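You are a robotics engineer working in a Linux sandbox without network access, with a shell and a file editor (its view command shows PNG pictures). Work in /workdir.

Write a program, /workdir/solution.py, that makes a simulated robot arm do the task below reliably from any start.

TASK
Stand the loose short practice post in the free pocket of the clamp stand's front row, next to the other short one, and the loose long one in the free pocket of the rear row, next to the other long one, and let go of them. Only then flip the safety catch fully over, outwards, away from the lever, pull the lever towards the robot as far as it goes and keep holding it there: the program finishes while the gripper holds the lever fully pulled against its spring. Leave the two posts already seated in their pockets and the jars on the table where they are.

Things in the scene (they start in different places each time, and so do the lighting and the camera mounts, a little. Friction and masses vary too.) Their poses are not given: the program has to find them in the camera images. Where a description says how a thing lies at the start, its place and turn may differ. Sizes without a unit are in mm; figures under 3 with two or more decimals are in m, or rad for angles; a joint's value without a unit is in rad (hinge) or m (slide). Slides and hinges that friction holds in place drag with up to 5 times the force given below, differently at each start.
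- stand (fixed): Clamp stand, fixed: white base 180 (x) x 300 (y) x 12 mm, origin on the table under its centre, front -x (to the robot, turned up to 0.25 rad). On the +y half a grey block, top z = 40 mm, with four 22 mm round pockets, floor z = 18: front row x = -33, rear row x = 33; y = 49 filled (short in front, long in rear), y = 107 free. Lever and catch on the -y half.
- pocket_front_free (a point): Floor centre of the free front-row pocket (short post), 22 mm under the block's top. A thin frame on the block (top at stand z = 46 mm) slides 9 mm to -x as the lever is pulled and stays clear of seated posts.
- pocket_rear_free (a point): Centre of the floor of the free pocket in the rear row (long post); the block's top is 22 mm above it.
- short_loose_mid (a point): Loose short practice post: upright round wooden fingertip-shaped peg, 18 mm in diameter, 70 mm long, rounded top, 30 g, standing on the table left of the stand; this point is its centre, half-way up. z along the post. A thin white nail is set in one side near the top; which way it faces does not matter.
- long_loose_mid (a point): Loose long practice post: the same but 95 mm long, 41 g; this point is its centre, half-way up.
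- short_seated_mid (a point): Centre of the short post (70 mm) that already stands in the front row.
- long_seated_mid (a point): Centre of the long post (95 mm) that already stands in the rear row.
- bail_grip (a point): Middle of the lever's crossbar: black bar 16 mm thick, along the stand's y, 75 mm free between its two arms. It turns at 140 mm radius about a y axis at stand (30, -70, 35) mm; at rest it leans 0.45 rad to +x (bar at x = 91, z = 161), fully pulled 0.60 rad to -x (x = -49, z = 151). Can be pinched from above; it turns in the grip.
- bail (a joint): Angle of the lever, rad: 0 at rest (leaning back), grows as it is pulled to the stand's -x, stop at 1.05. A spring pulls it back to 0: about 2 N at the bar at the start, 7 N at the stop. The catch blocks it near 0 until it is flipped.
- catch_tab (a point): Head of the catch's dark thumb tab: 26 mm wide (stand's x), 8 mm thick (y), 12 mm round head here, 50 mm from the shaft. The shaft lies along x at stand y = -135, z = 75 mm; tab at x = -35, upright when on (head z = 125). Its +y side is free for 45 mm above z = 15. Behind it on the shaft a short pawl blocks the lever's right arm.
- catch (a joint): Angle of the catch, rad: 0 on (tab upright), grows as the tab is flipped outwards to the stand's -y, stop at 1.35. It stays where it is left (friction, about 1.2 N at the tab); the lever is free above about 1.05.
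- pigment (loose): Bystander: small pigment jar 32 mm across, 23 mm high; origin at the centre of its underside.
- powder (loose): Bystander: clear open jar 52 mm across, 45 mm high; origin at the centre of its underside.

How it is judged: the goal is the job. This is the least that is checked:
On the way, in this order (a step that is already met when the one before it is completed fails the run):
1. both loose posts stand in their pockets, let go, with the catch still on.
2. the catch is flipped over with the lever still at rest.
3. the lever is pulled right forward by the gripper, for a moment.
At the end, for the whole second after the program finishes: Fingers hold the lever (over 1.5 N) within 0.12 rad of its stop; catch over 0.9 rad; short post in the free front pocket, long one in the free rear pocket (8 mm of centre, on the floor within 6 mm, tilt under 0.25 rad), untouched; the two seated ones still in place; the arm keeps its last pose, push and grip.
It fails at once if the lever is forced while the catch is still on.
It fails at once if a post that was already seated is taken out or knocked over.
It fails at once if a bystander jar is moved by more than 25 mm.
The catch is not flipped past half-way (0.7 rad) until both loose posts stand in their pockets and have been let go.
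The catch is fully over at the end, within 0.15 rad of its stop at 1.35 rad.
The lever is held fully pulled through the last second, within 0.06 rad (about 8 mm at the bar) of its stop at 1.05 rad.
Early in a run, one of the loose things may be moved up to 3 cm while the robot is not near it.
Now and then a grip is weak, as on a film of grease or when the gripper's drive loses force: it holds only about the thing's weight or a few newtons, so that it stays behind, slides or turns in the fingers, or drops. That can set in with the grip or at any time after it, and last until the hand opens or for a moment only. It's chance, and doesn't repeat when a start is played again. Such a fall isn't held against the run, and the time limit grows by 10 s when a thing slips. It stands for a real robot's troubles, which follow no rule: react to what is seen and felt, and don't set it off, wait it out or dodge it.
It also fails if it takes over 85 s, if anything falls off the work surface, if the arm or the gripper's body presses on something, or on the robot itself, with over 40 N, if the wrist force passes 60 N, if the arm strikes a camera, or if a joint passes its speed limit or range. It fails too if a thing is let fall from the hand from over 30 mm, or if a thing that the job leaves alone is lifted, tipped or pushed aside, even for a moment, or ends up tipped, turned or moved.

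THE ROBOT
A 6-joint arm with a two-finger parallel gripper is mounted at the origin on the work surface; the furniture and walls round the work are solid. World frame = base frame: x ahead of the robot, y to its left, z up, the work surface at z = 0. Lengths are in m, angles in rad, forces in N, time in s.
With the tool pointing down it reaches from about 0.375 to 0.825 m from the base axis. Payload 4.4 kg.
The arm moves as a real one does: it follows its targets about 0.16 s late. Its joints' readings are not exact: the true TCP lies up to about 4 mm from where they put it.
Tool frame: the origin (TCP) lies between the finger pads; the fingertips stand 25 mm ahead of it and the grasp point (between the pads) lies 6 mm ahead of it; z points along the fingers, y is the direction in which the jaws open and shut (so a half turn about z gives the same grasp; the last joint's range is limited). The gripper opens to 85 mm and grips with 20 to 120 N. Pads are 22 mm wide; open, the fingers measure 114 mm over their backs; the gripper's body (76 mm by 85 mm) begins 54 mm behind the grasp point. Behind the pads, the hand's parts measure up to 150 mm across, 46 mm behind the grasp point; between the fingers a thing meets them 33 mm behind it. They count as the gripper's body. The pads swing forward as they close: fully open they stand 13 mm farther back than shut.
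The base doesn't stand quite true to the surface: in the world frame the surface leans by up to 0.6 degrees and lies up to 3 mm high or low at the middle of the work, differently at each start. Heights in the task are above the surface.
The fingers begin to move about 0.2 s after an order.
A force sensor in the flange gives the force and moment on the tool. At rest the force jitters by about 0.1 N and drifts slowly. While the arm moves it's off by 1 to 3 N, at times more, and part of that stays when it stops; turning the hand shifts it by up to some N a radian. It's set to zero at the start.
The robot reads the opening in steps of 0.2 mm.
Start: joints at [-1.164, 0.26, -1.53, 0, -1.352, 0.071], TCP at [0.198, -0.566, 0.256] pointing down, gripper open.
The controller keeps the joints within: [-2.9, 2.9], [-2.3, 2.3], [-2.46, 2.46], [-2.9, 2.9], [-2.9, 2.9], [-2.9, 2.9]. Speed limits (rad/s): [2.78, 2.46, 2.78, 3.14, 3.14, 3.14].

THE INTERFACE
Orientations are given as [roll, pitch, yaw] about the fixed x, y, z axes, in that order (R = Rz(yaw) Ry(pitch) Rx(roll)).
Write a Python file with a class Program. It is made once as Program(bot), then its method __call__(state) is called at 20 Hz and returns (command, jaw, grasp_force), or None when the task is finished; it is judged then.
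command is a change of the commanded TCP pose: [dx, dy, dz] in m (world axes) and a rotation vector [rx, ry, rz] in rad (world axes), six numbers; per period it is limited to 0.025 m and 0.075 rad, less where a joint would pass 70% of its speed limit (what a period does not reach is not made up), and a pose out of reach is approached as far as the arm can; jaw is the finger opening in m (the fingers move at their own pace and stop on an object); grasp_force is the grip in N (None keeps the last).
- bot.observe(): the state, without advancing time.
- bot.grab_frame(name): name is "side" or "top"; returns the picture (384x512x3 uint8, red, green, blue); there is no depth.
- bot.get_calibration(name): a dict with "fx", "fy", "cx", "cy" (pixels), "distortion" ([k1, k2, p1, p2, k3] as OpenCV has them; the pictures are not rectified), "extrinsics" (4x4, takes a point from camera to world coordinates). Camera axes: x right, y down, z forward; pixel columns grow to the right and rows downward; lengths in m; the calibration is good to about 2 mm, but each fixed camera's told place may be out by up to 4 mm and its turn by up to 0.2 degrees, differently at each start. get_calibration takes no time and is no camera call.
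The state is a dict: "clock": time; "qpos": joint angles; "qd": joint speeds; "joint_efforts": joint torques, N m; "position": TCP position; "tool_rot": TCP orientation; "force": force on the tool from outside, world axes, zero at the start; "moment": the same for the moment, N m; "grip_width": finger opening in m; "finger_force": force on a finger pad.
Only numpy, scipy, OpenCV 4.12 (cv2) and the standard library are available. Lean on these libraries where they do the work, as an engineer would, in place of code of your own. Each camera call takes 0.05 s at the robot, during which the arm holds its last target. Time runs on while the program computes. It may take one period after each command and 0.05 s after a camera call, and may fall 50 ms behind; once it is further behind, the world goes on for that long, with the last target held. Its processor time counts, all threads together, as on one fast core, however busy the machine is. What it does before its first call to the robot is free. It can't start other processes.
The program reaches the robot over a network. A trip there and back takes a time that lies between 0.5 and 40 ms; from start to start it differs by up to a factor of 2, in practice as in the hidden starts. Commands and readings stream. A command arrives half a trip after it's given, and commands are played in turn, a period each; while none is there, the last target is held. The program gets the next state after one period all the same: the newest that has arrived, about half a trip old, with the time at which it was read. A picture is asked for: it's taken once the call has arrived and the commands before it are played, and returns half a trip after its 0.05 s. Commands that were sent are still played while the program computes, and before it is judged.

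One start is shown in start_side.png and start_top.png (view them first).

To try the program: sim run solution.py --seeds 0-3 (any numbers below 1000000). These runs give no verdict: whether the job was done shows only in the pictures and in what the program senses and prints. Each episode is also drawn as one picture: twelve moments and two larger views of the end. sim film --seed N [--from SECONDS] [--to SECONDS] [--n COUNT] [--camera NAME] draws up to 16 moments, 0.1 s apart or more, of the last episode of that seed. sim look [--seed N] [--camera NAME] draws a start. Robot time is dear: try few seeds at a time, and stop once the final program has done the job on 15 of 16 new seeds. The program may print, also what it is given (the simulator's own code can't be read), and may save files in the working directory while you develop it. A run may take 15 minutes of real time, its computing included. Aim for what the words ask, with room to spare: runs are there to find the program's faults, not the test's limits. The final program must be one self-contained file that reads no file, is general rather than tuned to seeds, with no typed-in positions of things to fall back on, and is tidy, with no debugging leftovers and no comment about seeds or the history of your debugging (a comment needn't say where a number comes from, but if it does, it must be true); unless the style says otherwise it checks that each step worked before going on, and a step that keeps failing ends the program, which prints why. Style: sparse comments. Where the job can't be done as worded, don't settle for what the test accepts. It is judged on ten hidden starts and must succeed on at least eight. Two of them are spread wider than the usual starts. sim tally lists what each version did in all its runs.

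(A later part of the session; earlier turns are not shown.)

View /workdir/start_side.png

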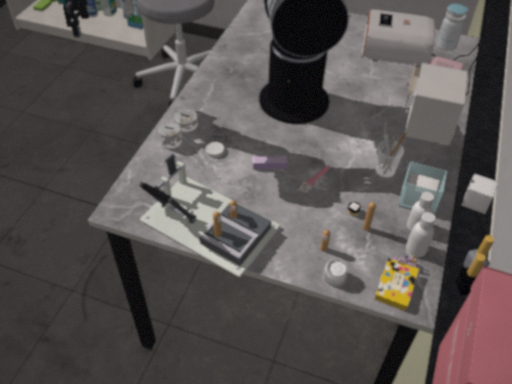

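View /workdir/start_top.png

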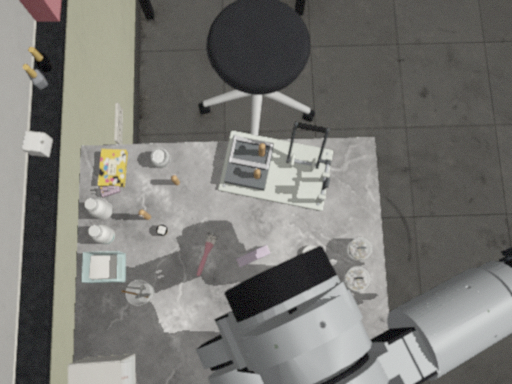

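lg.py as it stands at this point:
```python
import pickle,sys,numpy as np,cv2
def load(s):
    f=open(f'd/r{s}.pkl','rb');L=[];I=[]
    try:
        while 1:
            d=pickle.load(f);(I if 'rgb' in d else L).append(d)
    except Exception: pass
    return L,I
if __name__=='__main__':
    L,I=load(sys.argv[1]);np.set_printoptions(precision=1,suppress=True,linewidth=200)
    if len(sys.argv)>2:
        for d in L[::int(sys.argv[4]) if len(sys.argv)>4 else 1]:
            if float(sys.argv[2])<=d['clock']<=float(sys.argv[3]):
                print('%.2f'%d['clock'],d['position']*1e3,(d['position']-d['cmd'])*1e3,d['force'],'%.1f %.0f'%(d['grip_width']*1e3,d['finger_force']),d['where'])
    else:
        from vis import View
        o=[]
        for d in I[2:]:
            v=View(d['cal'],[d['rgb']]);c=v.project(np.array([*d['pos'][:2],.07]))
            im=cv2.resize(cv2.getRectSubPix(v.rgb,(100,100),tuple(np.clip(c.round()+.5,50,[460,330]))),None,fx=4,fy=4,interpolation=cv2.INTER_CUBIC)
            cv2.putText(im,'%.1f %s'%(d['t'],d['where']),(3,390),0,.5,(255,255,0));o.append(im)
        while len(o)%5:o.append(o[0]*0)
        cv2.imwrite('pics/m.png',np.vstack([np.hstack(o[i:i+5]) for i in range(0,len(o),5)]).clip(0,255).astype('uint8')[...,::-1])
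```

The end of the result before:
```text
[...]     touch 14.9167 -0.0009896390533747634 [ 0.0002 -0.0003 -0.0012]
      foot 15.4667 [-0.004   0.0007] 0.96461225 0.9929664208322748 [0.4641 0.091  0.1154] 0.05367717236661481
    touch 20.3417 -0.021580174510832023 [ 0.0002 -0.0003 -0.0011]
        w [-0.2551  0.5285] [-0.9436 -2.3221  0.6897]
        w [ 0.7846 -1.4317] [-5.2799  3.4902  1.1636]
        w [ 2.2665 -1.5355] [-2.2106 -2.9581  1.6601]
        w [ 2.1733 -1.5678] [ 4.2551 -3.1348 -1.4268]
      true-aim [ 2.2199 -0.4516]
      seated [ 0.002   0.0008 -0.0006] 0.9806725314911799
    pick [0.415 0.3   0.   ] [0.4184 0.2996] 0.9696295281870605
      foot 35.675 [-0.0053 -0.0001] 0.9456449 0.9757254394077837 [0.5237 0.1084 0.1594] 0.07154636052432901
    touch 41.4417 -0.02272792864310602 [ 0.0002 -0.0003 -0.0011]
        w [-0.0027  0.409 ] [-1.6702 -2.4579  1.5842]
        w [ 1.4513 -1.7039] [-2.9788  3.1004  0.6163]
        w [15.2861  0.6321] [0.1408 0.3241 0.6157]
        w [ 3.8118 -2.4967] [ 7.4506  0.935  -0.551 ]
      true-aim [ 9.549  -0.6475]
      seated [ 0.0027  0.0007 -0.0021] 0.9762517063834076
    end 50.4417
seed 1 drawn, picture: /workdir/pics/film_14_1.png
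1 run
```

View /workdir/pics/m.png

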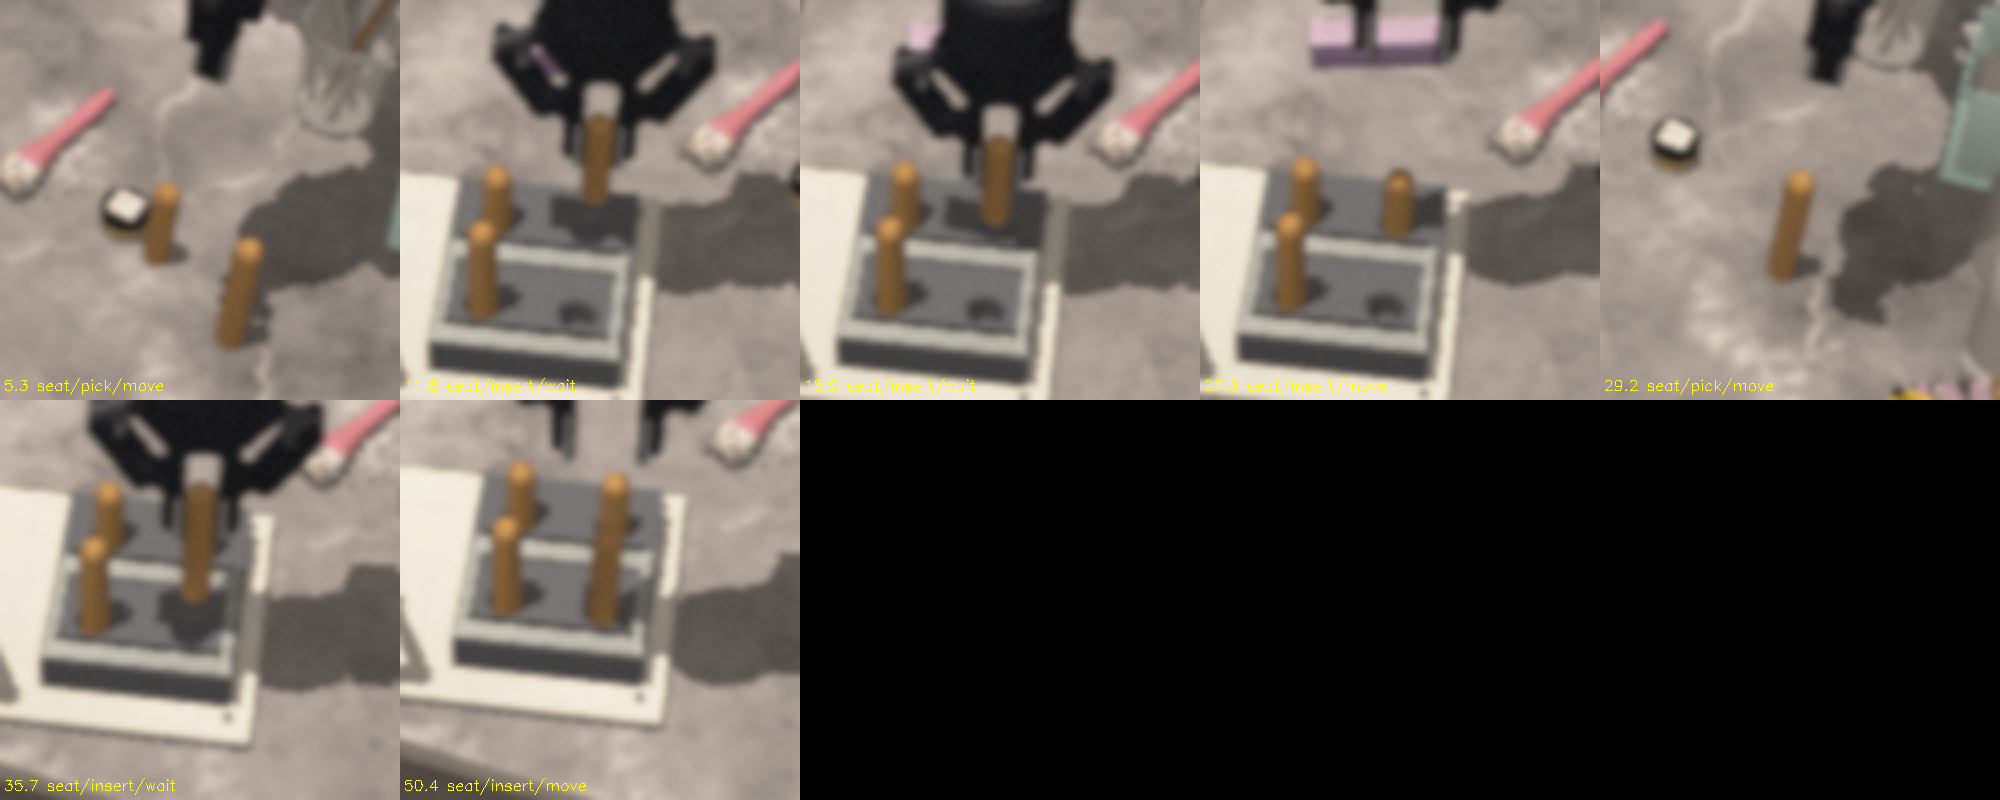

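```bash
cd /workdir; sed -i "s/d\['force'\],'%.1f/d['force'],d['moment']*100,'%.1f/" lg.py; python3 lg.py 0 14.6 17.2 2| cut -c1-110;echo; python3 lg.py 0 19.3 19.9 | cut -c1-110; echo; python3 lg.py 0 22.2 22.8 | cut -c1-110; echo; python3 lg.py 0 24.5 34 3 | cut -c1-120; echo; python3 lg.py 1 38 48 3 | cut -c1-120; python3 lg.py 0
```

View /workdir/pics/m.png

```text
14.64 [519.8  31.6 107.7] [ 0.1 -0.3  1.9] [-12.3  -8.8  -0.7] [-29.   42.6  12.1] 17.6 10 seat/insert/touch_d
14.74 [519.8  31.6 107. ] [ 0.1 -0.3  1.8] [-12.3  -8.5  -0.8] [-27.8  43.3  13.3] 17.6 10 seat/insert/touch_d
14.84 [519.8  31.6 106.4] [ 0.1 -0.3  1.8] [-12.3  -8.5  -0.5] [-27.9  43.2  11.8] 17.6 10 seat/insert/touch_d
14.94 [519.8  31.6 105.8] [ 0.1 -0.3  1.8] [-12.2  -8.7  -0.4] [-28.   40.9  12.3] 17.6 10 seat/insert/touch_d
15.04 [519.8  31.6 105.2] [ 0.1 -0.3  1.8] [-12.5  -8.4  -0.4] [-28.9  41.8  12.6] 17.6 10 seat/insert/touch_d
15.14 [519.8  31.6 104.6] [ 0.1 -0.3  1.9] [-12.8  -8.3  -0.2] [-28.3  43.4  13.1] 17.6 10 seat/insert/touch_d
15.24 [519.8  31.6 104. ] [ 0.1 -0.3  1.9] [-12.1  -8.4  -0.1] [-28.   41.5  13. ] 17.6 10 seat/insert/touch_d
15.34 [519.8  31.6 103.4] [ 0.1 -0.3  1.8] [-12.5  -8.6  -0.4] [-28.6  42.   12.2] 17.6 10 seat/insert/touch_d
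15.44 [519.8  31.6 102.8] [ 0.1 -0.3  1.8] [-12.4  -8.7  -0.3] [-28.9  43.4  12.9] 17.6 10 seat/insert/touch_d
15.54 [519.8  31.6 102.2] [ 0.1 -0.3  1.8] [-12.6  -8.9  -0.3] [-29.3  42.4  13. ] 17.6 10 seat/insert/touch_d
15.64 [519.8  31.6 101.6] [ 0.1 -0.3  1.8] [-11.7  -8.7  -0.5] [-29.8  39.5  11.2] 17.6 10 seat/insert/touch_d
15.74 [519.8  31.6 101. ] [ 0.1 -0.3  1.9] [-11.7  -8.3   1.2] [-25.   44.7  11.5] 17.6 10 seat/insert/touch_d
15.84 [519.9  31.6 100.5] [ 0.2 -0.3  1.9] [-12.4  -8.    0.9] [-25.9  46.1  12. ] 17.6 10 seat/insert/touch_d
15.94 [519.9  31.6  99.9] [ 0.2 -0.3  1.9] [-12.4  -7.6   0.9] [-23.1  46.6  12.3] 17.6 10 seat/insert/touch_d
16.04 [519.8  31.6  99.2] [ 0.1 -0.3  1.9] [-12.3  -8.3   1.2] [-26.2  44.8  11.9] 17.6 10 seat/insert/touch_d
16.14 [519.8  31.6  98.6] [ 0.1 -0.3  1.8] [-12.4  -8.    1.1] [-26.5  45.6  13. ] 17.6 10 seat/insert/touch_d
16.24 [519.8  31.6  98. ] [ 0.1 -0.3  1.8] [-12.5  -8.3   1.4] [-26.2  45.1  12.1] 17.6 10 seat/insert/touch_d
16.34 [519.8  31.6  97.4] [ 0.1 -0.3  2.8] [-12.6  -8.4   1.5] [-26.8  46.8  12.7] 17.6 10 seat/insert/touch_d
16.44 [519.8  31.6  96.8] [ 0.1 -0.3  4.6] [-13.   -8.4   1.2] [-25.7  47.5  12.6] 17.6 10 seat/insert/touch_d
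16.54 [520.2  31.6  95.7] [ 0.5 -0.3 -1. ] [-16.   -8.3  24.1] [-26.9 116.   12.4] 17.4 23 seat/insert/touch_d
16.64 [520.2  31.6  94.8] [ 0.5 -0.3 -4.7] [-17.5  -5.7  40.4] [  9.8 138.2  13.9] 17.4 25 seat/insert/move
16.74 [520.2  31.7  94.8] [  0.5  -0.3 -12.2] [-17.5  -7.2  38.6] [ -4.8 132.6  12.2] 17.4 25 seat/insert/move
16.84 [519.5  31.6  95.2] [ -0.2  -0.3 -14.6] [-11.6  -7.9  -0.8] [-26.5  41.9  12.8] 17.4 21 seat/insert/move
16.94 [516.5  31.1  97.9] [ -3.2  -0.8 -11.8] [-12.3  -9.   -1.4] [-30.4  42.2  12.7] 17.4 21 seat/insert/wait
17.04 [515.6  31.  102.3] [-4.1 -0.9 -7.4] [-12.4  -8.6   0.5] [-26.8  40.9  12.9] 17.4 21 seat/insert/wait
17.14 [516.6  31.2 106.3] [-3.1 -0.8 -3.5] [-12.2  -7.8  -0.2] [-26.7  43.3  12.2] 17.4 21 seat/insert/wait

19.31 [518.6  30.8  95.5] [ 0.1 -0.4  1.8] [-12.3  -8.3  -0.6] [-27.7  42.1  11.5] 17.4 21 seat/insert/touch_d
19.36 [518.6  30.8  95.2] [ 0.1 -0.4  1.8] [-13.   -8.6   1.6] [-29.1  46.8  12.8] 17.4 21 seat/insert/touch_d
19.41 [518.6  30.8  95. ] [ 0.2 -0.4 -1. ] [-13.4  -8.4   6.1] [-29.3  58.2  12.7] 17.4 21 seat/insert/touch_d
19.46 [518.7  30.8  94.8] [ 0.2 -0.4 -1.6] [-14.2  -8.4  10.2] [-31.3  75.9  12.2] 17.4 22 seat/insert/touch_d
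19.51 [518.6  30.8  94.7] [ 0.1 -0.4 -4. ] [-13.5  -8.2   0.8] [-26.6  80.8  11.6] 17.4 21 seat/insert/move
19.56 [518.6  30.8  94.7] [ 0.1 -0.4 -7.8] [-15.6  -8.6   3.8] [-36.4 122.4  11. ] 17.4 21 seat/insert/move
19.61 [518.6  30.8  94.6] [  0.1  -0.4 -11.6] [-15.7  -8.5   3.4] [-38.5 122.8  10.7] 17.4 21 seat/insert/move
19.66 [518.6  30.8  94.6] [  0.1  -0.4 -13.9] [-15.8  -8.4   3.4] [-38.1 122.8  11.2] 17.4 21 seat/insert/move
19.71 [517.7  30.7  95. ] [ -0.8  -0.6 -14. ] [-11.6  -8.4  -0.6] [-27.2  36.3  11.8] 17.4 21 seat/insert/move
19.76 [515.8  30.4  96.2] [ -2.7  -0.8 -12.8] [-12.5  -8.5  -0.9] [-28.4  42.4  11.7] 17.4 21 seat/insert/move
19.81 [514.5  30.2  98.3] [ -3.9  -1.  -10.7] [-12.3  -8.6  -1.1] [-29.3  43.8  12.3] 17.4 21 seat/insert/wait
19.86 [514.3  30.2 100.9] [-4.1 -1.  -8.1] [-12.6  -8.7  -1. ] [-27.5  42.2  12.6] 17.4 21 seat/insert/wait

22.23 [518.1  30.7  94.4] [-0.1 -0.5  1.8] [-14.4  -7.9   1.9] [-26.1  80.7  11.6] 17.4 21 seat/insert/touch_d
22.28 [518.   30.7  94.1] [-0.1 -0.5  1.8] [-15.1  -7.9   2.7] [-24.1 101.6  12.5] 17.4 21 seat/insert/touch_d
22.33 [517.9  30.7  93.8] [-0.2 -0.5 -1. ] [-15.9  -7.7   4.2] [-25.  124.8  12.5] 17.4 21 seat/insert/touch_d
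22.38 [517.8  30.7  93.5] [-0.3 -0.5 -1.7] [-17.3  -7.6   5.4] [-22.1 151.9  12.2] 17.4 21 seat/insert/touch_d
22.43 [517.7  30.7  93.3] [-0.4 -0.5 -4.2] [-16.7  -7.5   3.2] [-22.4 143.6  11.5] 17.4 21 seat/insert/move
22.48 [517.6  30.9  93.2] [-0.5 -0.3 -8.1] [-16.4  -9.    0.2] [-47.4 132.7  11.6] 17.4 21 seat/insert/move
22.53 [517.6  31.   93.2] [ -0.5  -0.2 -11.8] [-16.5  -7.7  -0.3] [-22.6 140.9  11.9] 17.4 21 seat/insert/move
22.58 [517.6  31.   93.2] [ -0.5  -0.2 -14.2] [-16.6  -7.6  -0.4] [-19.6 143.1  12.7] 17.4 21 seat/insert/move
22.63 [517.1  30.9  93.5] [ -1.   -0.3 -14.3] [-11.9  -8.3  -0.5] [-25.7  36.3  12.4] 17.4 21 seat/insert/move
22.68 [515.4  30.6  94.8] [ -2.7  -0.5 -13. ] [-12.3  -8.6  -0.8] [-27.3  41.7  12.4] 17.4 21 seat/insert/move
22.73 [514.1  30.5  96.9] [ -4.   -0.7 -10.9] [-12.6  -8.2  -0.3] [-29.1  42.3  12.6] 17.4 21 seat/insert/wait
22.78 [513.9  30.4  99.6] [-4.3 -0.8 -8.2] [-12.3  -8.5  -1. ] [-27.9  40.9  11.9] 17.4 21 seat/insert/wait

24.51 [516.9  30.8  97. ] [-0.   0.1  1.7] [-12.5  -8.6   0. ] [-26.7  42.6  13.6] 17.4 21 seat/insert/touch_down
24.66 [516.9  30.9  96.2] [0.  0.1 1.8] [-12.4  -7.7   0.1] [-26.9  42.6  12.7] 17.4 21 seat/insert/touch_down
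24.81 [516.9  30.8  95.3] [0.  0.1 1.8] [-13.   -7.8  -0. ] [-25.9  43.2  12.8] 17.4 21 seat/insert/touch_down
24.96 [517.   30.5  94.5] [ 0.1 -0.3  1.9] [-12.8  -8.   -0.3] [-27.4  43.4  11.7] 17.4 21 seat/insert/touch_down
25.11 [517.   30.4  93.5] [ 0.1 -0.3  1.9] [-12.4  -8.2  -0.6] [-26.6  44.9  13.2] 17.4 21 seat/insert/touch_down
25.26 [516.9  30.4  92.6] [ 0.  -0.3  1.8] [-13.   -8.3  -0.4] [-24.9  57.   13. ] 17.4 21 seat/insert/touch_down
25.41 [516.9  30.5  91.7] [ 0.  -0.3  1.8] [-13.   -7.7  -0.1] [-23.2  63.5  12.3] 17.4 21 seat/insert/touch_down
25.56 [516.9  30.4  90.8] [-0.  -0.3  1.8] [-13.7  -7.9   0.1] [-20.9  68.6  12.6] 17.4 21 seat/insert/touch_down
25.71 [516.9  30.5  89.9] [ 0.  -0.3  1.8] [-14.1  -8.    0.5] [-18.5  74.9  12.8] 17.4 21 seat/insert/touch_down
25.86 [516.9  30.5  89. ] [ 0.1 -0.3  1.8] [-14.1  -7.7   0.6] [-18.2  80.7  12.9] 17.4 21 seat/insert/touch_down
26.01 [516.9  30.5  88.1] [ 0.  -0.3  2.8] [-14.2  -8.    1. ] [-17.2  82.5  11.7] 17.4 21 seat/insert/touch_down
26.16 [517.   30.5  87. ] [ 0.2 -0.2  5.1] [-15.2  -8.2   0.4] [ -9.9 113.4  12.4] 17.4 21 seat/insert/touch_down
26.31 [517.   30.5  84.1] [ 0.1 -0.3  4.5] [-15.3  -7.8  -0.1] [-13.2 107.8  11.8] 17.4 21 seat/insert/touch_down
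26.46 [516.9  30.4  80.7] [-0.  -0.3  2.7] [-13.4  -8.4  -0. ] [-23.8  63.6  12.4] 17.4 21 seat/insert/touch_down
26.61 [516.9  30.5  78.8] [-0.  -0.3  1.9] [-13.5  -8.4   0. ] [-22.7  64.7  12.4] 17.4 21 seat/insert/touch_down
26.76 [517.   30.5  78. ] [ 0.1 -0.3  1.9] [-14.3  -8.5  -0.3] [-19.5  83.2  12.9] 17.4 21 seat/insert/touch_down
26.91 [517.   30.5  77.2] [ 0.1 -0.2  2.1] [-15.   -7.9  -0. ] [-15.7  96.9  12.7] 17.4 21 seat/insert/touch_down
27.06 [517.   30.5  76.2] [ 0.1 -0.3  2. ] [-14.5  -7.8  -0.1] [-15.1  94.5  12.8] 17.4 21 seat/insert/touch_down
27.21 [517.   30.5  75.2] [ 0.1 -0.3  1.8] [-14.6  -7.7   0. ] [-15.9  90.1  12.9] 17.4 21 seat/insert/touch_down
27.36 [517.   30.5  74.3] [ 0.1 -0.2  1.8] [-14.3  -7.7  -0.3] [-16.9  88.8  12.5] 17.4 21 seat/insert/touch_down
27.51 [517.1  30.5  73.5] [ 0.2 -0.3 -1. ] [-14.9  -7.1  15.6] [-11.3 115.6  12.3] 17.4 23 seat/insert/touch_down
27.66 [517.1  30.5  73.4] [ 0.2 -0.3 -5.9] [-16.5  -7.2  26.8] [ -7.8 145.3  11.7] 17.4 24 seat/insert/seated_hook/move
27.81 [517.1  30.5  73.5] [ 0.2 -0.3 -8. ] [-16.1  -7.6  12.9] [-17.  139.2  12.7] 17.4 22 seat/insert/seated_hook/move
27.96 [515.4  30.2  75.6] [-1.5 -0.5 -6. ] [-12.5  -8.6  -0.6] [-27.7  43.4  12.8] 17.4 21 seat/insert/seated_hook/wait
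28.11 [515.3  30.2  78.7] [-1.6 -0.5 -2.8] [-12.2  -8.3  -0.5] [-28.2  41.5  12.6] 17.4 21 seat/insert/seated_hook/wait
28.26 [515.4  30.2  80.5] [-1.5 -0.5 -1. ] [-12.6  -8.   -1. ] [-27.7  42.6  11.3] 17.4 21 seat/insert/seated_hook/wait
28.41 [515.2  30.2  80.6] [-1.7 -0.5 -0.9] [-12.1  -8.4  -0.6] [-27.9  42.   13.2] 17.4 21 seat/insert/seated_hook/wait
28.56 [515.2  30.2  80.8] [-1.7 -0.5 -0.8] [-12.3  -8.6  -0.9] [-28.8  41.4  12.2] 17.4 21 seat/insert/seated_hook/wait
28.71 [516.7  30.4  81.9] [-0.2 -0.5  2.3] [-11.8  -7.7  -0.7] [-25.2  40.7  12.2] 17.4 21 seat/insert/seated_hook/wait
28.86 [516.9  30.4  82. ] [-0.  -1.3  2.5] [-13.1  -7.2  -0.7] [-20.4  69.7  11.8] 17.4 21 seat/insert/seated_hook
29.01 [516.9  30.4  82. ] [ 0.  -2.   2.5] [-13.1  -7.2  -0.8] [-19.9  69.2  12.1] 17.4 21 seat/insert/seated_hook
29.16 [516.9  30.5  82. ] [-0.  -2.8  2.5] [-13.   -7.6  -0.7] [-16.7  69.5  12.3] 17.4 21 seat/insert/seated_hook
29.31 [517.   31.2  82. ] [ 0.1 -2.8  2.5] [-14.   -8.9  -0.3] [-43.8  77.4  11.7] 17.4 21 seat/insert/seated_hook
29.46 [516.7  32.4  81.4] [-0.2  1.7  1.9] [-16.9 -12.5   0.5] [-123.5  139.    12.3] 17.4 21 seat/insert/seated_hook/wa
29.61 [516.8  32.4  80.9] [-0.1  1.9  1.4] [-17.2 -13.4   0.3] [-140.1  145.5   12.8] 17.4 21 seat/insert/seated_hook/wa
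29.76 [516.8  32.4  80.9] [-0.1  2.7  1.3] [-16.8 -13.5   0.5] [-142.8  139.9   12.3] 17.4 21 seat/insert/seated_hook
29.91 [516.8  32.4  80.8] [-0.1  3.4  1.3] [-16.7 -13.6   0.2] [-145.1  136.4   11.3] 17.4 21 seat/insert/seated_hook
30.06 [516.8  32.   80.9] [-0.1  3.8  1.3] [-14.7  -9.7  -0.7] [-57.6  98.2  13.1] 17.4 21 seat/insert/seated_hook
30.21 [517.2  30.5  80.8] [ 0.3 -0.3  1.3] [-18.9  -5.5  -0.2] [ 33.4 182.4  12.9] 17.4 21 seat/insert/seated_hook
30.36 [517.2  29.6  80.8] [ 0.4 -1.2  1.3] [-21.   -2.8  -0.1] [ 87.6 227.8  11.9] 17.4 21 seat/insert/seated_hook/wait
30.51 [517.2  29.5  80.8] [ 0.4 -1.5  1.3] [-21.   -2.7  -0.3] [ 89.2 229.   12.9] 17.4 21 seat/insert/seated_hook
30.66 [517.3  29.5  80.8] [ 0.4 -1.5  1.3] [-20.7  -2.8   0.1] [ 91.2 229.6  12. ] 17.4 21 seat/insert/seated_hook/wait
30.81 [517.3  29.6  80.8] [ 0.4 -1.5  1.3] [-21.1  -2.5   0.2] [ 92.6 229.9  12.7] 17.4 21 seat/insert/seated_hook/wait
30.96 [517.2  29.6  80.8] [ 0.4 -1.5  1.3] [-20.9  -2.7   0.2] [ 92.7 230.1  13. ] 17.4 21 seat/insert/seated_hook/wait
31.11 [517.2  29.6  80.8] [-0.4 -1.5  1.3] [-20.8  -2.6   0. ] [ 93.8 228.9  11.9] 17.4 21 seat/insert/seated_hook
31.26 [517.1  29.5  80.5] [-1.3 -1.6  1. ] [-19.3  -3.3   1.3] [ 71.1 198.8  11.1] 17.4 21 seat/insert/seated_hook
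31.41 [516.7  29.4  79.5] [-2.5 -1.7 -0. ] [-13.6  -6.8   0.1] [ 1.2 71.7 12.4] 17.4 21 seat/insert/seated_hook
31.56 [517.7  29.6  79.5] [-2.2 -1.5 -0.1] [-21.4  -2.7  -0.1] [ 89.1 246.7  11.3] 17.4 21 seat/insert/seated_hook
31.71 [518.5  29.7  79.3] [ 1.6 -1.3 -0.3] [-24.8  -0.8   2.5] [124.7 299.8  10.8] 17.4 22 seat/insert/seated_hook
31.86 [518.5  29.7  79.2] [ 1.7 -1.3 -0.3] [-23.2  -1.5   0.7] [116.3 270.9  11.2] 17.4 22 seat/insert/seated_hook/wait
32.01 [518.5  29.8  79.2] [ 2.4 -1.3 -0.3] [-23.3  -1.4   0.6] [116.4 271.8  11.1] 17.4 22 seat/insert/seated_hook
32.16 [518.6  29.7  79.2] [ 3.2 -1.3 -0.3] [-23.2  -1.3   0.8] [117.1 271.2  10.7] 17.4 22 seat/insert/seated_hook
32.31 [518.6  29.8  79.3] [ 3.9 -1.3 -0.3] [-22.5  -2.   -2.6] [110.6 265.7  11.9] 17.4 22 seat/insert/seated_hook
32.46 [518.2  29.7  79.4] [ 1.3 -1.4 -0.2] [-18.7  -3.2  -1.9] [ 73.4 181.   11.9] 17.4 21 seat/insert/seated_hook
32.61 [518.1  29.7  79.5] [ 1.2 -1.4 -0. ] [-18.6  -3.7  -0.3] [ 70.6 177.6  12.7] 17.4 21 seat/insert/seated_hook/wait
32.76 [518.1  29.7  79.5] [-0.1 -1.4 -0. ] [-18.7  -3.8  -0.3] [ 70.1 176.7  11.8] 17.4 21 seat/insert/seated_hook/wait
32.91 [518.1  29.7  79.5] [-0.1 -1.4 -0. ] [-18.7  -3.7  -0.4] [ 70.9 177.2  11.6] 17.4 21 seat/insert/seated_hook/wait
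33.06 [518.1  29.7  79.5] [-0.1 -1.4 -0. ] [-18.9  -3.8  -0.4] [ 70.6 177.7  10.8] 17.4 21 seat/insert/set_jaw/wait
33.21 [518.1  29.7  79.5] [-0.1 -1.4 -0. ] [-18.6  -3.6  -0.3] [ 69.7 177.2  11.1] 17.4 21 seat/insert/set_jaw/wait
33.36 [518.2  29.6  79.5] [ 0.  -1.4  0. ] [-12.2  -8.3  -0.2] [-26.8  41.8  11.7] 33.9 0 seat/insert/set_jaw/wait
33.51 [518.2  29.6  79.5] [ 0.  -1.5 -0.7] [-12.2  -8.1   0.1] [-28.1  42.3  12.7] 34.0 0 seat/insert/move
33.66 [518.2  30.1  79.6] [ 0.  -0.9 -8.4] [-12.1  -8.4  -0.3] [-29.2  41.4  12.1] 34.0 0 seat/insert/move
33.81 [517.9  30.6  81.1] [ -0.3  -0.5 -26.2] [-11.2  -8.5  -0.2] [-27.   41.   13.1] 34.0 0 seat/insert/move
33.96 [516.4  30.4  94.9] [ -1.8  -0.7 -41.2] [-12.4  -8.5  -0.4] [-28.9  42.5  12.8] 34.0 0 seat/insert/move

38.09 [529.3 108.7 130.7] [ 0.1 -0.3  1.9] [ 1.7  9.9 -0.1] [ 5.8 -1.5 17.4] 17.2 22 seat/insert/touch_down
38.24 [529.3 108.7 129.8] [ 0.1 -0.3  1.9] [ 2.2  9.7 -0.2] [ 5.6 -0.7 15.8] 17.2 22 seat/insert/touch_down
38.39 [529.3 108.7 128.9] [ 0.1 -0.3  1.9] [2.4 9.  0.2] [ 5.  -1.4 15.3] 17.2 22 seat/insert/touch_down
38.54 [529.2 108.7 128. ] [ 0.1 -0.3  1.9] [ 2.5  9.6 -0.1] [ 4.9 -2.1 15.8] 17.2 22 seat/insert/touch_down
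38.69 [529.2 108.7 127.1] [ 0.1 -0.3  1.9] [2.2 9.7 0.1] [ 5.4 -2.1 16.2] 17.2 22 seat/insert/touch_down
38.84 [529.2 108.7 126.2] [ 0.1 -0.3  1.9] [1.7 9.4 0.4] [ 2.8  1.3 16.1] 17.2 22 seat/insert/touch_down
38.99 [529.1 108.7 125.3] [ 0.  -0.4  1.9] [1.  8.7 2. ] [-12.3  24.7  15.2] 17.2 22 seat/insert/touch_down
39.14 [529.1 108.7 124.4] [-0.1 -0.4  1.8] [0.1 8.9 0.9] [-20.7  37.6  17. ] 17.2 22 seat/insert/touch_down
39.29 [529.  108.7 123.4] [-0.1 -0.4  1.7] [-0.1  8.6  0.5] [-24.3  42.9  15.5] 17.2 22 seat/insert/touch_down
39.44 [529.1 108.7 122.6] [-0.  -0.3  1.8] [-0.5  8.4  0.6] [-28.6  49.   16.3] 17.2 22 seat/insert/touch_down
39.59 [529.2 108.7 121.7] [ 0.1 -0.3  4.6] [-0.4  8.5  1. ] [-33.7  54.9  16.9] 17.2 22 seat/insert/touch_down
39.74 [529.4 108.8 119.5] [ 0.3 -0.3  5.2] [-1.4  8.   1.1] [-45.   72.5  15.2] 17.2 22 seat/insert/touch_down
39.89 [529.1 108.6 115.8] [-0.1 -0.4  3.3] [-1.2  7.9  0.7] [-36.5  50.9  16.9] 17.2 22 seat/insert/touch_down
40.04 [529.  108.6 113.3] [-0.2 -0.4  2. ] [0.1 7.4 0.3] [-34.4  45.8  15.3] 17.2 22 seat/insert/touch_down
40.19 [529.1 108.7 112.2] [-0.  -0.4  1.9] [-0.7  7.5  1.1] [-44.1  57.4  16.4] 17.2 22 seat/insert/touch_down
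40.34 [529.2 108.7 111.5] [ 0.1 -0.3  2. ] [-1.5  7.4  1.1] [-51.2  69.2  15.5] 17.2 22 seat/insert/touch_down
40.49 [529.2 108.7 110.6] [ 0.1 -0.3  2. ] [-1.5  7.3  1. ] [-54.8  71.9  17. ] 17.2 22 seat/insert/touch_down
40.64 [529.2 108.7 109.6] [ 0.1 -0.3  1.9] [-0.9  7.3  1.2] [-54.7  68.9  16.8] 17.2 22 seat/insert/touch_down
40.79 [529.2 108.7 108.6] [ 0.1 -0.3  1.8] [-1.   7.6  0.9] [-56.4  70.7  16.5] 17.2 22 seat/insert/touch_down
40.94 [529.2 108.7 107.7] [ 0.1 -0.4  1.8] [-1.2  7.1  1.5] [-57.6  72.6  17.1] 17.2 22 seat/insert/touch_down
41.09 [529.2 108.7 106.9] [ 0.1 -0.3  1.9] [-1.   7.2  1.2] [-60.3  75.1  15.7] 17.2 22 seat/insert/touch_down
41.24 [529.2 108.7 105.9] [ 0.1 -0.4  1.9] [-1.4  6.8  1.2] [-62.5  76.   16.9] 17.2 22 seat/insert/touch_down
41.39 [529.2 108.7 105.1] [ 0.1 -0.3 -1. ] [-2.3  6.5 10.8] [-71.2  90.3  16.9] 17.2 23 seat/insert/touch_down
41.54 [529.4 108.7 105. ] [ 0.2 -0.3 -5.9] [-3.3  6.  22.6] [-81.4 108.9  16.7] 17.2 25 seat/insert/seated_hook/move
41.69 [529.4 108.7 105. ] [ 0.2 -0.3 -8.1] [-3.4  6.1 19.4] [-82.2 106.7  17. ] 17.2 24 seat/insert/seated_hook/move
41.84 [527.7 108.3 106.3] [-1.4 -0.8 -6.8] [ 1.6  9.3 -0.4] [ 5.6 -1.1 16.1] 17.2 22 seat/insert/seated_hook/wait
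41.99 [527. 108. 109.] [-2.2 -1.  -4. ] [ 1.8 10.3 -0.2] [ 5.6 -0.7 16.7] 17.2 22 seat/insert/seated_hook/wait
42.14 [527.1 108.1 111.2] [-2.1 -1.  -1.9] [1.5 9.6 0.1] [ 5.9 -0.6 16.2] 17.2 22 seat/insert/seated_hook/wait
42.29 [528.2 108.4 112.6] [-0.9 -0.6 -0.5] [1.6 9.2 0.2] [ 6.1 -1.  16.2] 17.2 22 seat/insert/seated_hook/wait
42.44 [528.9 108.6 113.4] [-0.2 -0.4  0.3] [-0.2  8.3 -0.6] [-30.7  38.6  16.4] 17.2 22 seat/insert/seated_hook/wait
42.59 [528.9 108.6 113.4] [-0.2 -0.7  2.3] [-0.1  8.4 -0.7] [-30.4  38.1  17.8] 17.2 22 seat/insert/seated_hook/wait
42.74 [528.9 108.6 113.4] [-0.2 -1.4  2.3] [ 0.   8.5 -0.7] [-30.3  37.3  17.2] 17.2 22 seat/insert/seated_hook
42.89 [528.9 108.6 113.4] [-0.2 -2.2  2.3] [-0.2  8.5 -0.8] [-30.   37.8  16.7] 17.2 22 seat/insert/seated_hook
43.04 [528.9 108.6 113.4] [-0.2 -2.9  2.3] [-0.1  8.3 -0.6] [-26.5  38.6  17.6] 17.2 22 seat/insert/seated_hook
43.19 [528.9 108.6 113.4] [-0.2 -3.7  2.3] [-0.3  8.3  0.3] [-30.   40.6  17. ] 17.2 22 seat/insert/seated_hook
43.34 [529.4 110.1 112.9] [0.3 1.1 1.8] [-1.2  3.3  1.6] [-150.4   62.7   17.6] 17.2 23 seat/insert/seated_hook
43.49 [529.3 110.4 112.3] [0.1 1.4 1.2] [0.  3.5 0.5] [-145.    47.1   18.8] 17.2 23 seat/insert/seated_hook/wait
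43.64 [529.3 110.4 112.3] [0.2 2.1 1.2] [0.2 3.5 0.4] [-145.1   46.9   18.1] 17.2 23 seat/insert/seated_hook
43.79 [529.3 110.4 112.3] [0.1 2.9 1.2] [0.4 3.4 0.2] [-146.3   46.3   18.1] 17.2 23 seat/insert/seated_hook
43.94 [529.3 110.4 112.3] [0.2 3.6 1.3] [0.  3.3 0.6] [-145.1   46.5   18.3] 17.2 23 seat/insert/seated_hook
44.09 [529.4 109.9 112.3] [0.2 3.9 1.2] [-0.7  5.9 -0.1] [-79.4  60.8  16.9] 17.2 23 seat/insert/seated_hook
44.24 [530.2 108.6 112.3] [1.1 3.4 1.2] [-2.6  9.5 -0.2] [-1.9 99.  16.2] 17.2 22 seat/insert/seated_hook
44.39 [530.8 106.8 112.3] [ 1.6 -2.3  1.2] [-3.4 12.  -0. ] [ 58.2 114.3  14.5] 17.2 22 seat/insert/seated_hook
44.54 [530.8 106.5 112.3] [ 1.7 -2.5  1.2] [-3.6 11.8 -0.1] [ 50.5 118.4  15. ] 17.2 22 seat/insert/seated_hook/wait
44.69 [530.8 106.5 112.3] [ 1.7 -1.9  1.2] [-3.3 12.  -0.5] [ 52.4 119.4  15.2] 17.2 22 seat/insert/seated_hook/wait
44.84 [530.8 106.5 112.3] [ 1.7 -1.9  1.2] [-3.4 11.9 -0.5] [ 52.8 120.2  14.7] 17.2 22 seat/insert/seated_hook/wait
44.99 [530.9 106.5 112.3] [ 1.7 -1.9  1.2] [-3.7 11.8 -0.5] [ 52.4 119.5  14.9] 17.2 22 seat/insert/seated_hook/wait
45.14 [530.9 106.5 112.3] [ 1.5 -1.9  1.2] [-3.2 12.  -0.5] [ 52.9 119.9  15.6] 17.2 22 seat/insert/seated_hook/wait
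45.29 [530.9 106.5 112.3] [ 0.7 -1.9  1.2] [-3.4 11.9 -0.3] [ 53.4 119.6  14.6] 17.2 22 seat/insert/seated_hook
45.44 [530.9 106.5 112.3] [-0.  -1.9  1.2] [-3.5 11.8 -0.5] [ 52.3 119.   14.4] 17.2 22 seat/insert/seated_hook
45.59 [530.8 106.5 112.3] [-0.8 -1.9  1.2] [-3.3 12.  -0.5] [ 52.6 119.9  14.6] 17.2 22 seat/insert/seated_hook
45.74 [530.8 106.5 112.1] [-1.6 -1.9  1. ] [-3.  10.9  1. ] [ 42.1 112.4  14. ] 17.2 22 seat/insert/seated_hook
45.89 [531.2 106.6 111.4] [-2.  -1.8  0.3] [-4.3 10.   0.3] [ 19.7 121.   14.5] 17.2 22 seat/insert/seated_hook
46.04 [532.7 107.  111.4] [-1.2 -1.4  0.3] [-4.2 10.9  1.5] [ 40.1 130.9  12.9] 17.2 22 seat/insert/seated_hook
46.19 [533.4 107.2 111.3] [-1.2 -1.2  0.2] [-4.3 10.7  0.6] [ 36.6 124.1  13.8] 17.2 22 seat/insert/seated_hook
46.34 [534.2 107.5 111.3] [-1.2 -0.9  0.2] [-4.2 10.8  0.2] [ 36.2 128.2  12.8] 17.2 22 seat/insert/seated_hook
46.49 [535.1 107.7 111.3] [-1.1 -0.7  0.3] [-4.4 11.   1. ] [ 37.6 126.6  13.3] 17.2 22 seat/insert/seated_hook
46.64 [535.9 107.9 111.4] [-1.  -0.5  0.3] [-3.9 10.3  0.5] [ 38.5 121.7  12.3] 17.2 22 seat/insert/seated_hook
46.79 [536.7 108.2 111.3] [-0.9 -0.2  0.3] [-3.1 10.9  0.4] [ 41.2 118.9  13.5] 17.2 22 seat/insert/seated_hook
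46.94 [537.6 108.4 111.3] [-0.8  0.   0.2] [-4.  11.   0.7] [ 36.9 125.   13.4] 17.2 22 seat/insert/seated_hook
47.09 [538.4 108.6 111.3] [-0.7  0.3  0.2] [-3.4 10.8  0.2] [ 35.8 121.4  12.2] 17.2 22 seat/insert/seated_hook
47.24 [539.2 108.9 111.3] [-0.7  0.5  0.2] [-4.1 10.8  0.2] [ 37.5 126.   13.2] 17.2 22 seat/insert/seated_hook
47.39 [540.1 109.1 111.3] [-0.6  0.7  0.2] [-4.3 10.4 -0.1] [ 36.1 130.6  12.2] 17.2 22 seat/insert/seated_hook
47.54 [540.9 109.4 111.3] [-0.5  1.   0.2] [-3.9 10.4  0.4] [ 34.9 125.1  10.9] 17.2 22 seat/insert/seated_hook
47.69 [541.7 109.6 111.3] [-0.4  1.2  0.2] [-3.7 10.3  0. ] [ 34.9 123.8  11.2] 17.2 22 seat/insert/seated_hook
47.84 [542.6 109.8 111.3] [-0.3  1.4  0.2] [-3.4 10.6  0.3] [ 31.7 124.   11.5] 17.2 22 seat/insert/seated_hook
47.99 [543.5 109.8 111.3] [-0.2  1.4  0.2] [-3.6 12.1  0.7] [ 63.6 133.5  10.1] 17.2 23 seat/insert/seated_hook
```

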